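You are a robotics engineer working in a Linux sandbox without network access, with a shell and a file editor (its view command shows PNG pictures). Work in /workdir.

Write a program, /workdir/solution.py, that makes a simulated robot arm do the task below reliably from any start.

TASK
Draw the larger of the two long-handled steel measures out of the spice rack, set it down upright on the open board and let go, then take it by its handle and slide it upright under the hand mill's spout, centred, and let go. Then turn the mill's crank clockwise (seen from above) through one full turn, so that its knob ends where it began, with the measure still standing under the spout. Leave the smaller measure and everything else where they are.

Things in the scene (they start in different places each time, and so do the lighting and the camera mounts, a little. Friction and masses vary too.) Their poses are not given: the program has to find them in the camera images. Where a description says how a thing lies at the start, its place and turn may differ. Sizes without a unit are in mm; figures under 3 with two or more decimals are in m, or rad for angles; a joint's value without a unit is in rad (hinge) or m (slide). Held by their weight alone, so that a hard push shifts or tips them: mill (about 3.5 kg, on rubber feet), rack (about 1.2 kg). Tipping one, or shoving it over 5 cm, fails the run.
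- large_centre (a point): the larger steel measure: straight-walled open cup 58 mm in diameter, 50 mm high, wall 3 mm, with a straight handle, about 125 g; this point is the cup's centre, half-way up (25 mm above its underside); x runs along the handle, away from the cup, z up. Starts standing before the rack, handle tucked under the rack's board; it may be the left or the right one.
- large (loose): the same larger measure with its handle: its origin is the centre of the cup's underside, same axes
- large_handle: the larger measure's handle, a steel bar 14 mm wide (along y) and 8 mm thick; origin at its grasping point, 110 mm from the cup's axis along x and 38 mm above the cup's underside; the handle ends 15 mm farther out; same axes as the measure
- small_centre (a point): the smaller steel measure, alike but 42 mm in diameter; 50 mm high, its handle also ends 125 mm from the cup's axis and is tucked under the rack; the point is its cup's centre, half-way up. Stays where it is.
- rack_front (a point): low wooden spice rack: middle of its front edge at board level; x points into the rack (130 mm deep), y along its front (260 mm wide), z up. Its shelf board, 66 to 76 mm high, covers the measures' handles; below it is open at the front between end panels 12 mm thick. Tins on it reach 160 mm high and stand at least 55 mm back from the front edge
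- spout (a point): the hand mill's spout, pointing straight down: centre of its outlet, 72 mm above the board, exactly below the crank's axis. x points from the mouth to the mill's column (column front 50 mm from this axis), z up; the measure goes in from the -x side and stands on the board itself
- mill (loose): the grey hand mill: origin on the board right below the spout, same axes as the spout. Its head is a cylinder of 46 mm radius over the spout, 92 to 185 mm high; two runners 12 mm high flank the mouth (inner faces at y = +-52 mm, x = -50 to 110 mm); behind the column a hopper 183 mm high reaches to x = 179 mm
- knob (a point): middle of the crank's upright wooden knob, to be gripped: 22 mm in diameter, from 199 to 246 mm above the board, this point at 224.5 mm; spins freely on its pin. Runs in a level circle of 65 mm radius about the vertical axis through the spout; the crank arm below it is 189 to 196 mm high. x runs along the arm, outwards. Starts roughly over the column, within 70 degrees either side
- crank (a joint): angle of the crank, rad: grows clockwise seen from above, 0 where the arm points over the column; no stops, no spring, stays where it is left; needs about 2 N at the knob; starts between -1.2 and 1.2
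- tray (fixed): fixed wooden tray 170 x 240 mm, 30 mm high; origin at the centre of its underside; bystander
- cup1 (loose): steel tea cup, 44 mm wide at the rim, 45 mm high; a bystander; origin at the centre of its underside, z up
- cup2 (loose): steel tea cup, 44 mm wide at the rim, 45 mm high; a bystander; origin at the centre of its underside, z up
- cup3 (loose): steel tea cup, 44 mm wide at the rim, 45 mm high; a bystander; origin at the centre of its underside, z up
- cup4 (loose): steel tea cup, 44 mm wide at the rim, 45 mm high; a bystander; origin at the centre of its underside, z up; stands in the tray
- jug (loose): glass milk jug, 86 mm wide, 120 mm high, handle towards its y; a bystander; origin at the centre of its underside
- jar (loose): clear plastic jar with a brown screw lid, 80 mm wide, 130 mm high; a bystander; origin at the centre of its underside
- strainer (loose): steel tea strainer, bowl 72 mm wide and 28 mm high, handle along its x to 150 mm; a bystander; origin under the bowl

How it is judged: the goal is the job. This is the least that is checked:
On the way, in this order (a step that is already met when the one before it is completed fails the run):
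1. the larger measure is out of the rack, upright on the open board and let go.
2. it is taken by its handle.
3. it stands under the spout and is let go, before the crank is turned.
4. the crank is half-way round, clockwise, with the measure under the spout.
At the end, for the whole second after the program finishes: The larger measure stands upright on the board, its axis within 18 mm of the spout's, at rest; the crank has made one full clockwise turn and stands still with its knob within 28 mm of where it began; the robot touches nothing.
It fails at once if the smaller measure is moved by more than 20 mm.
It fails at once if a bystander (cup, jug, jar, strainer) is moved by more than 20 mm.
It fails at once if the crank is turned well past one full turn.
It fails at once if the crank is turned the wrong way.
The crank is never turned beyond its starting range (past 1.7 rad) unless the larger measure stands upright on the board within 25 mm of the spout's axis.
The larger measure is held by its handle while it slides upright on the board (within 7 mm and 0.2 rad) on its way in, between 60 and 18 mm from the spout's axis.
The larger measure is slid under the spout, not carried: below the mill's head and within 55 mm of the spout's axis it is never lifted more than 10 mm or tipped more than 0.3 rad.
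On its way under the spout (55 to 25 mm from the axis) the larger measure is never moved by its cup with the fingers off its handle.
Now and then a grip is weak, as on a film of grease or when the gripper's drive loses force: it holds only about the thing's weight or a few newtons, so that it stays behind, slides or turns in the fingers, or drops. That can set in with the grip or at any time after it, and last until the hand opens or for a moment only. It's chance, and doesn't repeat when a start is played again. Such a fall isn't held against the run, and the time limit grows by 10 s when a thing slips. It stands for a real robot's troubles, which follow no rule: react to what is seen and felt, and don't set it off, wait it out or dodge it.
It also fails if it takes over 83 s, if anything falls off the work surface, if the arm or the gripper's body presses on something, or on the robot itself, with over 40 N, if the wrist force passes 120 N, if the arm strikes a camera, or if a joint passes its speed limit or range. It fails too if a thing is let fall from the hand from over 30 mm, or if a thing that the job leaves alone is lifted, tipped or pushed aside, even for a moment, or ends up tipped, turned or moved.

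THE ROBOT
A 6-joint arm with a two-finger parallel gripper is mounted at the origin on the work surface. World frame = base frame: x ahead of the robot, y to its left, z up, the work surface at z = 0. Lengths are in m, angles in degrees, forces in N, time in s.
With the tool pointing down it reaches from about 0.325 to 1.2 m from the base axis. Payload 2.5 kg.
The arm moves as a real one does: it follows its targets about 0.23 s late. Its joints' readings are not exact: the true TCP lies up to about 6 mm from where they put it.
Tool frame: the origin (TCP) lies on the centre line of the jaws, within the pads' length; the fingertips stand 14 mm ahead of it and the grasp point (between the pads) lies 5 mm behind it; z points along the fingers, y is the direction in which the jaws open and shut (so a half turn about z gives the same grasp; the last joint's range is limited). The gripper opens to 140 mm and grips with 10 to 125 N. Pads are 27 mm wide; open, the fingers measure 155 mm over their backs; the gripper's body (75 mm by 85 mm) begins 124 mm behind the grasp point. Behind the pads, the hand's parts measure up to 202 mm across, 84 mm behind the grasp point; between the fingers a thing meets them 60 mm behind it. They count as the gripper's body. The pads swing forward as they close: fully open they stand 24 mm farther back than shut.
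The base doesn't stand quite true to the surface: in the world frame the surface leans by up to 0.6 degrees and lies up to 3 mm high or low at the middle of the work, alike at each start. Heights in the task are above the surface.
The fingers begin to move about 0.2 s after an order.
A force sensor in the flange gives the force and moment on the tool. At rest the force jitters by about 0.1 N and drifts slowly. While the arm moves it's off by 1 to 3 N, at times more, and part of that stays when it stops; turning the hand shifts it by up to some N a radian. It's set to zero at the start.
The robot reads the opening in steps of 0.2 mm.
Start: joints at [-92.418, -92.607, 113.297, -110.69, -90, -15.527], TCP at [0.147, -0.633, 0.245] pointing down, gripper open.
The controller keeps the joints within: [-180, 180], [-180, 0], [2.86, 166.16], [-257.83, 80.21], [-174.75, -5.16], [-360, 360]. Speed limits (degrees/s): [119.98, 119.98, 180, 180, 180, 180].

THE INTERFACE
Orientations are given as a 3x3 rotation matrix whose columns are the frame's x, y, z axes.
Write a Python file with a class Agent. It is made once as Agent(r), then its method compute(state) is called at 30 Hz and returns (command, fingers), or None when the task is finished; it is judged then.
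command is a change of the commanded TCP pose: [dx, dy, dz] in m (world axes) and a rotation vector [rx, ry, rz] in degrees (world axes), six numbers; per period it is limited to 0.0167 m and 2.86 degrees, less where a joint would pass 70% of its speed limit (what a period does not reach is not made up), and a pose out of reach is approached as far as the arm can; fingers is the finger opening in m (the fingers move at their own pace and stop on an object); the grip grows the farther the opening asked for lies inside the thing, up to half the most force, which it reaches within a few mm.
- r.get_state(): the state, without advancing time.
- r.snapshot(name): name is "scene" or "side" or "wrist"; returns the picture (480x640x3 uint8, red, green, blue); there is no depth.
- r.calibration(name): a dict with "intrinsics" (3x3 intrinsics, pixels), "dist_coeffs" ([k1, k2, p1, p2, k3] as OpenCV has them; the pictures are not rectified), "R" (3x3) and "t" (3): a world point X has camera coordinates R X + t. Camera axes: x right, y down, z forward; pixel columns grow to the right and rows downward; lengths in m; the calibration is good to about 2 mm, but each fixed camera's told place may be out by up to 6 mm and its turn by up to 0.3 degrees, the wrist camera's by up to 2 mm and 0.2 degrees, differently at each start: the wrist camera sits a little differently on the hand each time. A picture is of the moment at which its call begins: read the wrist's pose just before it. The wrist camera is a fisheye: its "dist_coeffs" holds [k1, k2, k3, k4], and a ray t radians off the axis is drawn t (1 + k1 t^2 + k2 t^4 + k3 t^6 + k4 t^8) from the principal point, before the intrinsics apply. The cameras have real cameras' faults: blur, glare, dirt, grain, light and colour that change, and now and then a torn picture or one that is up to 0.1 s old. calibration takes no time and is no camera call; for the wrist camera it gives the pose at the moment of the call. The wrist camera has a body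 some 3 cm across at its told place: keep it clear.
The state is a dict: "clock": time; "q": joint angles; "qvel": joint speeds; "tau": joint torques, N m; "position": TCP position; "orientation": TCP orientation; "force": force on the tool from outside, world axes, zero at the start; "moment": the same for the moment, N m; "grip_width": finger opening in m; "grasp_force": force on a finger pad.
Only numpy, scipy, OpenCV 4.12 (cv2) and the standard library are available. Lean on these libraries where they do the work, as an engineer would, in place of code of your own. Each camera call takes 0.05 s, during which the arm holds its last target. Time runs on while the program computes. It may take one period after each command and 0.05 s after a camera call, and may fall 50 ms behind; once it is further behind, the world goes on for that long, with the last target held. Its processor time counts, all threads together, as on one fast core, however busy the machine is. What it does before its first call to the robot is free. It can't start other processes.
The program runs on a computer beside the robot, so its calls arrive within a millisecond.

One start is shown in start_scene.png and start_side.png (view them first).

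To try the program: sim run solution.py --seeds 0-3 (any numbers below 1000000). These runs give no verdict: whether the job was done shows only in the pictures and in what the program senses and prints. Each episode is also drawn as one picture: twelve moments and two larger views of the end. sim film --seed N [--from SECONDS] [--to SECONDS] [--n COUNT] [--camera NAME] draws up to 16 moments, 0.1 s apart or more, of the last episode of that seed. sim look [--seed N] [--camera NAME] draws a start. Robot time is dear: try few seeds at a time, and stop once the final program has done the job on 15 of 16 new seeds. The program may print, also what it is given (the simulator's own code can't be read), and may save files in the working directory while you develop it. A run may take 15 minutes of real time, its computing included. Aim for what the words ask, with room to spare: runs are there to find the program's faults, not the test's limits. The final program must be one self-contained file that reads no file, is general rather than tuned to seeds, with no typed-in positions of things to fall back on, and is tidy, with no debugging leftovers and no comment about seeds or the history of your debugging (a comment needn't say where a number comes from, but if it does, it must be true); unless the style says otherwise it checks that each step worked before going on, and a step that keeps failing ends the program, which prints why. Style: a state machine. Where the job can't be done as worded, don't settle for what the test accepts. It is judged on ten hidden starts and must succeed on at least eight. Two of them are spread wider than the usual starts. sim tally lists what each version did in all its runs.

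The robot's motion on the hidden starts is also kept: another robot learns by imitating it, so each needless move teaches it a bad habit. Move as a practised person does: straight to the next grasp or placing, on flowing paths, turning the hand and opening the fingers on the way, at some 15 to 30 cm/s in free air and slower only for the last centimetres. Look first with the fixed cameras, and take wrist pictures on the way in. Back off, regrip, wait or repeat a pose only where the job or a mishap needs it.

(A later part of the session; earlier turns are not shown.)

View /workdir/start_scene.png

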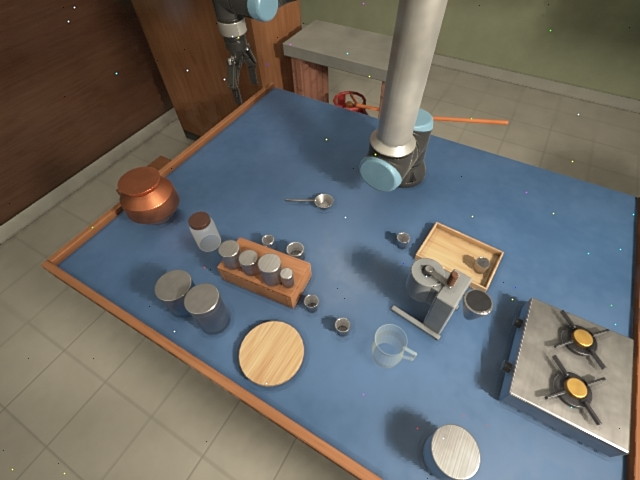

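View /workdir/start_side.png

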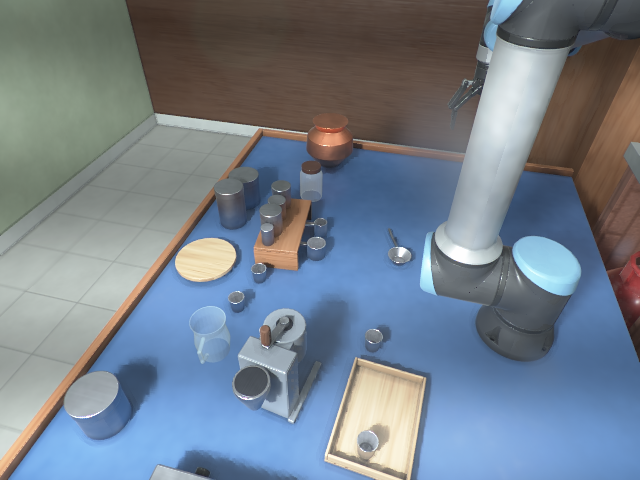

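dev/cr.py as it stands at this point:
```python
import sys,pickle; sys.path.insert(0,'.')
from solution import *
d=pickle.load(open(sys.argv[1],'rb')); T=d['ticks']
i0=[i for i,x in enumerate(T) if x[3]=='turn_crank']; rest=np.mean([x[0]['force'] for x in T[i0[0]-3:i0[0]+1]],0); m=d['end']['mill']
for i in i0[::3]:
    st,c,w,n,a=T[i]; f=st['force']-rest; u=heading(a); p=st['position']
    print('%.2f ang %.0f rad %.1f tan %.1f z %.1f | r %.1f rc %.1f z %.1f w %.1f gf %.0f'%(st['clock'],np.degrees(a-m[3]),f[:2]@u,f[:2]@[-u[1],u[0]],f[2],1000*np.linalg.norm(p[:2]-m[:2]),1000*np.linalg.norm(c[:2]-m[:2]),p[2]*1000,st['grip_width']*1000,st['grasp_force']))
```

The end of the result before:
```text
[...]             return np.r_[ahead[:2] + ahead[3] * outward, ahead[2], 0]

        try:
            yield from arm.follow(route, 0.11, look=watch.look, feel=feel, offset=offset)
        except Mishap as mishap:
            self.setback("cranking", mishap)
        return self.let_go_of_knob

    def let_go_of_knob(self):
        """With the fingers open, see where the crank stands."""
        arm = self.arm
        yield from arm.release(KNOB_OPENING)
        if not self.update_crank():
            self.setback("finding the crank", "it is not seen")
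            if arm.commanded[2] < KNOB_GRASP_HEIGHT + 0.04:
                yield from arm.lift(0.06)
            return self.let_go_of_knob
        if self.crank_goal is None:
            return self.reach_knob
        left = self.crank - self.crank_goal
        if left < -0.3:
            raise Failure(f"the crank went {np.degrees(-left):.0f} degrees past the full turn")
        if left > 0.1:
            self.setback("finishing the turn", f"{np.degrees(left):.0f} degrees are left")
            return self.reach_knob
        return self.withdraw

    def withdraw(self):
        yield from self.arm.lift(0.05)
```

```bash
cd /workdir; for s in 103 100; do python3 dev/an.py data/r4_$s.pkl v | awk '($1>9 && $1<10)||($1>12.8 && $1<16.9)||$1>20.8' | cut -c1-110; python3 dev/cr.py data/r4_$s.pkl | awk 'NR%2==0'; cp pics/t2.png pics/t_$s.png; done
```

View /workdir/pics/t_103.png

```text
9.53 MILL [512.6 262.    1.9 108. ] 0.90 [141.2  13.9 -30.4   6.6]
9.57 MILL [512.7 262.2   1.8 107.5] 0.88 [141.3  13.6 -30.5   6.2]
9.62 MEASURE [554.1 125.3   1.9 -79.5] 1.12 [ -1.   -0.2 -30.4 179.2]
13.18 MILL [513.5 261.    1.7 104.4] 0.73 [110.3  -1.7 -31.2   3.9]
13.22 MILL [513.7 261.4   1.5 105.2] 0.71 [110.7  -1.9 -31.4   4.6]
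13.41 MEASURE [ 512.4  261.5    1.6 -439.3] 1.27 [ 111.    -0.7  -31.3 -179.8]
13.41 MEASURE [ 512.5  261.4    1.6 -439.3] 1.27 [ 110.9   -0.7  -31.3 -179.8]
13.41 MEASURE [ 514.7  243.4    1.6 -438.2] 0.94 [  92.9    0.5  -31.3 -178.7]
13.41 MEASURE [ 518.4  225.8    1.6 -438.3] 0.77 [  74.9    0.   -31.3 -178.8]
14.16 MILL [512.9 262.6   2.2 105.7] 0.83 [112.2  -0.3 -98.6   5.2]
14.16 CRANK [512.9 262.6   2.2  55.7] 0.71 [112.2  -0.3 -98.6 -44.8]
14.38 MILL [513.2 262.2   2.2 105.9] 0.96 [ 110.2   -0.5 -153.8    5.4]
14.38 CRANK [513.2 262.2   2.2  56.4] 1.04 [ 110.2   -0.5 -153.8  -44.1]
14.59 MILL [513.2 262.3   1.6 106.1] 1.01 [ 103.5   -1.3 -211.9    5.6]
14.59 CRANK [513.2 262.3   1.6  56.2] 1.11 [ 103.5   -1.3 -211.9  -44.3]
14.81 MILL [513.6 262.7   1.9 106.2] 0.93 [  83.     3.9 -264.8    5.7]
14.81 CRANK [513.6 262.7   1.9  56.7] 1.03 [  83.     3.9 -264.8  -43.8]
15.03 MILL [514.4 264.2   4.5 106.2] 0.96 [  35.9   18.3 -288.1    5.7]
15.03 CRANK [514.4 264.2   4.5  58. ] 0.25 [  35.9   18.3 -288.1  -42.5]
15.24 MILL [513.6 263.7   0.6 106.5] 0.96 [ -16.1   35.9 -287.4    6. ]
15.24 CRANK [513.6 263.7   0.6  57.9] 0.56 [ -16.1   35.9 -287.4  -42.7]
15.46 MILL [513.5 263.4   1.7 106.5] 1.01 [ -41.1   42.9 -258.9    5.9]
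15.46 CRANK [513.5 263.4   1.7  59.5] 0.56 [ -41.1   42.9 -258.9  -41.1]
15.68 MILL [512.7 262.5   1.4 106.1] 0.99 [ -46.    44.9 -242.1    5.5]
15.68 CRANK [512.7 262.5   1.4  57.1] 0.59 [ -46.    44.9 -242.1  -43.5]
15.89 MILL [513.  262.5   0.8 106.4] 0.94 [ -46.9   44.7 -231.9    5.8]
15.89 CRANK [513.  262.5   0.8  57.1] 0.65 [ -46.9   44.7 -231.9  -43.5]
16.41 HELD_KNOB [ 550.2  314.9    1.6 -259.5] 0.51 [  -2.4   -1.7 -229.    -0. ]
16.73 HELD_KNOB [ 551.9  313.1    1.6 -259.5] 0.56 [  -2.6   -1.6 -229.    -0. ]
21.07 MILL [512.6 262.4   1.6 106.1] 0.96 [ -48.8   42.8 -229.1    5.5]
21.07 CRANK [ 512.6  262.4    1.6 -302.4] 0.63 [ -48.8   42.8 -229.1  -42.9]
21.12 MILL [512.8 262.3   1.2 106.1] 0.95 [ -49.    42.6 -229.6    5.6]
21.12 CRANK [ 512.8  262.3    1.2 -302.1] 0.66 [ -49.    42.6 -229.6  -42.6]
16.11 ang -49 rad 0.2 tan 0.2 z 0.1 | r 65.1 rc 65.1 z 230.5 w 51.9 gf 0
16.31 ang -49 rad -0.1 tan -0.2 z 0.3 | r 65.1 rc 65.1 z 230.5 w 29.7 gf 0
16.56 ang -49 rad -3.1 tan 2.2 z 3.5 | r 65.0 rc 65.0 z 230.5 w 20.6 gf 19
16.81 ang -55 rad -4.1 tan 2.2 z 2.1 | r 64.7 rc 66.1 z 230.6 w 20.6 gf 19
17.06 ang -77 rad -7.5 tan 4.1 z 3.7 | r 64.0 rc 65.6 z 230.7 w 20.6 gf 19
17.31 ang -101 rad -8.7 tan 3.4 z 3.1 | r 63.4 rc 65.0 z 230.8 w 20.6 gf 19
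17.56 ang -125 rad -6.9 tan 3.1 z 0.3 | r 62.8 rc 64.7 z 230.9 w 20.6 gf 19
17.81 ang -150 rad -3.3 tan 2.5 z -3.3 | r 62.7 rc 64.9 z 230.8 w 20.6 gf 19
18.11 ang -179 rad -0.7 tan 1.8 z -5.1 | r 63.2 rc 65.4 z 230.6 w 20.6 gf 19
18.36 ang -203 rad 2.3 tan 3.2 z -3.9 | r 63.9 rc 66.2 z 230.3 w 20.6 gf 19
18.61 ang -227 rad 8.2 tan 3.7 z 2.4 | r 64.7 rc 67.2 z 230.0 w 20.6 gf 19
18.86 ang -252 rad 12.7 tan 3.3 z 5.9 | r 65.6 rc 68.2 z 229.8 w 20.6 gf 20
19.11 ang -276 rad 11.1 tan 3.3 z 4.8 | r 66.5 rc 68.7 z 229.6 w 20.6 gf 20
19.41 ang -305 rad 9.8 tan 2.3 z 2.4 | r 67.4 rc 68.7 z 229.7 w 20.6 gf 19
19.66 ang -329 rad 9.1 tan 3.8 z -0.2 | r 67.5 rc 68.4 z 229.9 w 20.6 gf 19
19.91 ang -353 rad 6.9 tan 2.6 z -2.4 | r 67.1 rc 67.7 z 230.1 w 20.6 gf 19
20.16 ang -377 rad 4.8 tan 2.6 z -3.7 | r 66.3 rc 66.3 z 230.4 w 20.6 gf 19
20.41 ang -396 rad 0.8 tan 2.0 z -1.1 | r 65.6 rc 65.2 z 230.6 w 20.6 gf 19
20.71 ang -408 rad -0.2 tan 1.9 z -0.0 | r 65.0 rc 64.9 z 230.7 w 20.6 gf 19
9.57 MILL [568.2 226.2   3.   74.5] 0.98 [138.8  10.3 -30.    5. ]
9.62 MILL [568.1 226.1   3.   74.9] 0.97 [138.7  10.3 -30.    5.4]
9.68 MEASURE [ 529.    94.7    3.  -113.1] 1.05 [  1.9   0.9 -29.9 177.4]
13.19 MILL [567.5 226.    2.5  73.7] 0.92 [110.2   0.9 -31.7   6.8]
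13.24 MILL [567.5 226.    2.5  73.7] 0.92 [110.2   0.9 -31.7   6.8]
13.43 MEASURE [ 570.7  225.1    2.5 -474.4] 1.12 [110.7  -2.6 -31.5 178.7]
13.43 MEASURE [ 576.5  209.4    2.5 -473.3] 0.83 [ 98.6 -14.  -31.5 179.8]
13.43 MEASURE [ 565.3  213.9    2.5 -474.1] 0.83 [ 98.3  -2.  -31.5 179. ]
13.43 MEASURE [ 565.3  189.1    2.5 -471. ] 0.57 [  75.5  -11.7  -31.5 -177.9]
14.18 MILL [575.3 233.6  14.2  73.6] 0.43 [120.   -2.6 -87.6   6.6]
14.18 CRANK [575.3 233.6  14.2   5.4] 0.53 [120.   -2.6 -87.6 -61.6]
14.39 MILL [568.  226.5   4.   73.4] 0.90 [ 108.5    2.7 -153.9    6.4]
14.39 CRANK [568.  226.5   4.    7. ] 1.10 [ 108.5    2.7 -153.9  -60. ]
14.61 MILL [567.7 226.8   3.2  73.4] 1.00 [ 100.8    7.5 -217.9    6.4]
14.61 CRANK [567.7 226.8   3.2   7.5] 1.06 [ 100.8    7.5 -217.9  -59.5]
14.82 MILL [567.6 227.1   2.8  73.4] 1.05 [  82.8   14.5 -271.6    6.5]
14.82 CRANK [567.6 227.1   2.8   7.9] 1.07 [  82.8   14.5 -271.6  -59. ]
15.04 MILL [567.4 227.4   2.   73.5] 1.02 [  38.9   31.2 -295.1    6.5]
15.04 CRANK [567.4 227.4   2.    7.7] 0.42 [  38.9   31.2 -295.1  -59.3]
15.26 MILL [5.664e+02 2.278e+02 1.000e-01 7.350e+01] 1.04 [  -9.3   50.2 -288.4    6.5]
15.26 CRANK [5.664e+02 2.278e+02 1.000e-01 6.600e+00] 0.76 [  -9.3   50.2 -288.4  -60.4]
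15.47 MILL [565.4 227.4   1.7  73.1] 1.02 [ -30.    57.2 -258.     6.1]
15.47 CRANK [565.4 227.4   1.7   6.4] 0.66 [ -30.    57.2 -258.   -60.6]
15.69 MILL [565.  227.4   0.9  72.9] 1.16 [ -33.2   58.4 -242.2    5.9]
15.69 CRANK [565.  227.4   0.9   6.5] 0.60 [ -33.2   58.4 -242.2  -60.4]
15.91 MILL [564.6 227.4   1.   72.7] 1.18 [ -33.6   58.5 -231.6    5.8]
15.91 CRANK [564.6 227.4   1.    6. ] 0.63 [ -33.6   58.5 -231.6  -61. ]
16.39 HELD_KNOB [ 630.4  235.1    1.6 -293.1] 1.04 [-2.00e-01  1.00e-01 -2.29e+02  0.00e+00]
16.71 HELD_KNOB [ 630.5  233.1    1.6 -293.1] 0.93 [ 0.00e+00  2.00e-01 -2.29e+02  0.00e+00]
21.06 MILL [565.3 227.1   1.1  73. ] 1.13 [ -30.7   57.9 -229.6    6. ]
21.06 CRANK [ 565.3  227.1    1.1 -356. ] 0.61 [ -30.7   57.9 -229.6  -62.9]
21.11 MILL [565.2 227.3   0.9  73. ] 1.15 [ -30.7   58.1 -229.8    6. ]
21.11 CRANK [ 565.2  227.3    0.9 -356.2] 0.62 [ -30.7   58.1 -229.8  -63.1]
16.09 ang -66 rad 0.2 tan -0.5 z -0.3 | r 66.4 rc 65.9 z 230.7 w 51.9 gf 0
16.29 ang -66 rad -0.5 tan -0.2 z 0.0 | r 66.0 rc 65.9 z 230.6 w 29.7 gf 0
16.54 ang -66 rad -1.6 tan 0.5 z 2.2 | r 65.9 rc 65.8 z 230.6 w 20.6 gf 19
16.79 ang -72 rad 1.5 tan 2.1 z -0.0 | r 65.8 rc 67.1 z 230.7 w 20.6 gf 19
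17.04 ang -94 rad 6.5 tan 3.9 z -2.9 | r 66.1 rc 67.3 z 230.8 w 20.6 gf 19
17.29 ang -118 rad 7.9 tan 3.4 z -4.4 | r 66.4 rc 67.6 z 230.6 w 20.6 gf 19
17.54 ang -142 rad 7.8 tan 3.7 z -2.0 | r 66.5 rc 67.7 z 230.4 w 20.6 gf 19
17.79 ang -167 rad 6.0 tan 3.4 z 0.4 | r 66.3 rc 67.6 z 230.0 w 20.6 gf 19
18.09 ang -196 rad 2.9 tan 1.9 z 0.2 | r 65.9 rc 67.4 z 229.6 w 20.6 gf 19
18.34 ang -220 rad 0.5 tan 3.7 z -0.3 | r 65.3 rc 67.0 z 229.3 w 20.6 gf 19
18.59 ang -244 rad -2.8 tan 3.8 z -0.5 | r 64.6 rc 66.6 z 229.2 w 20.6 gf 19
18.84 ang -268 rad -3.1 tan 3.2 z -1.8 | r 64.1 rc 66.3 z 229.2 w 20.6 gf 19
19.09 ang -292 rad -3.1 tan 3.6 z -0.8 | r 63.8 rc 66.3 z 229.3 w 20.6 gf 19
19.39 ang -322 rad -6.3 tan 1.7 z 1.3 | r 63.8 rc 66.6 z 229.6 w 20.6 gf 19
19.64 ang -346 rad -7.0 tan 3.5 z 2.6 | r 64.2 rc 66.8 z 229.8 w 20.6 gf 19
19.89 ang -370 rad -7.6 tan 3.1 z 5.6 | r 64.6 rc 67.1 z 230.1 w 20.6 gf 20
20.14 ang -394 rad -5.3 tan 3.3 z 4.4 | r 65.2 rc 66.6 z 230.3 w 20.6 gf 20
20.39 ang -413 rad -3.4 tan 1.9 z 2.2 | r 65.6 rc 66.2 z 230.5 w 20.6 gf 19
20.69 ang -425 rad -0.6 tan 1.5 z 0.0 | r 65.8 rc 65.7 z 230.7 w 20.6 gf 19
```

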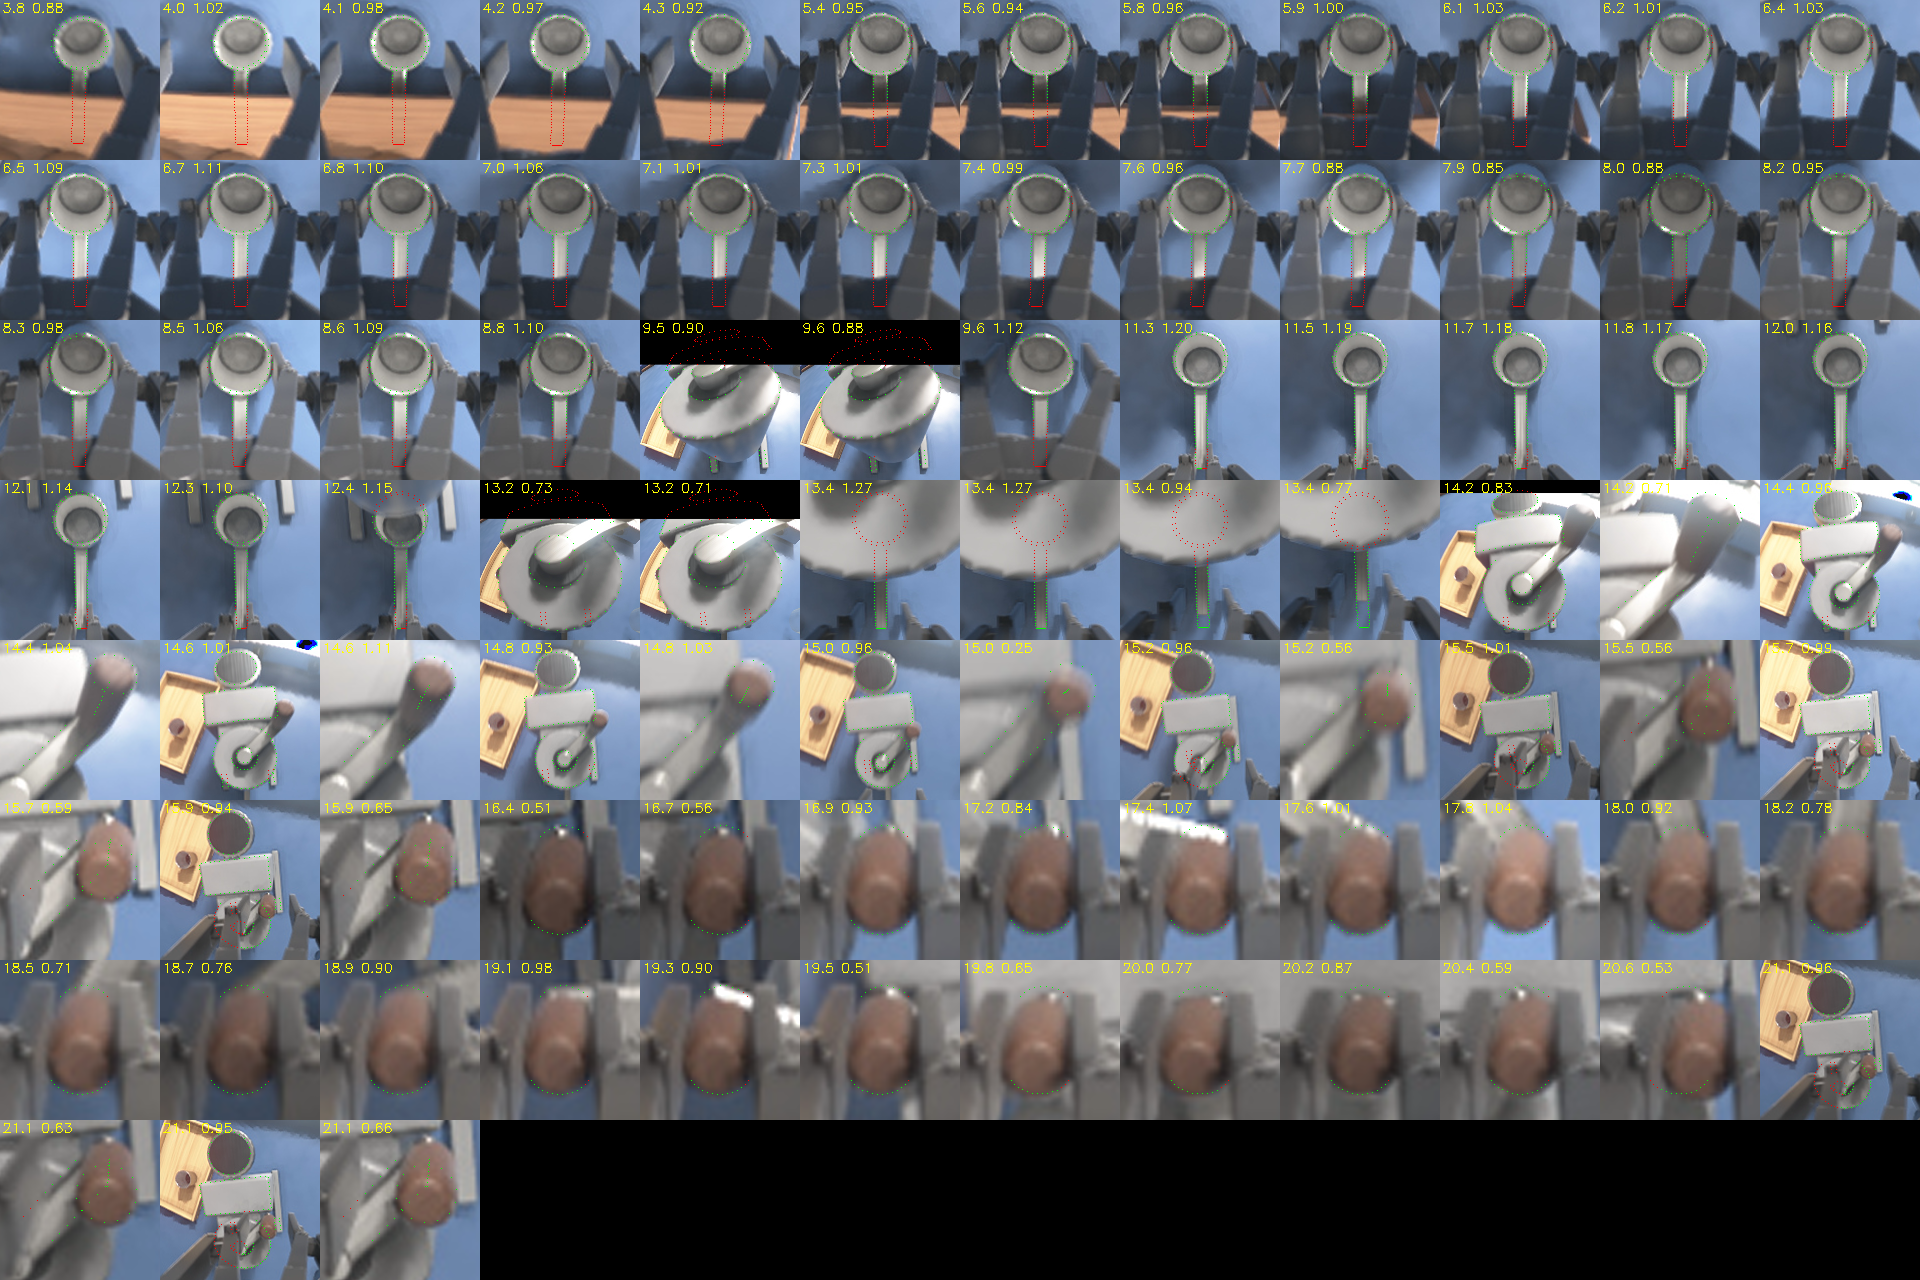

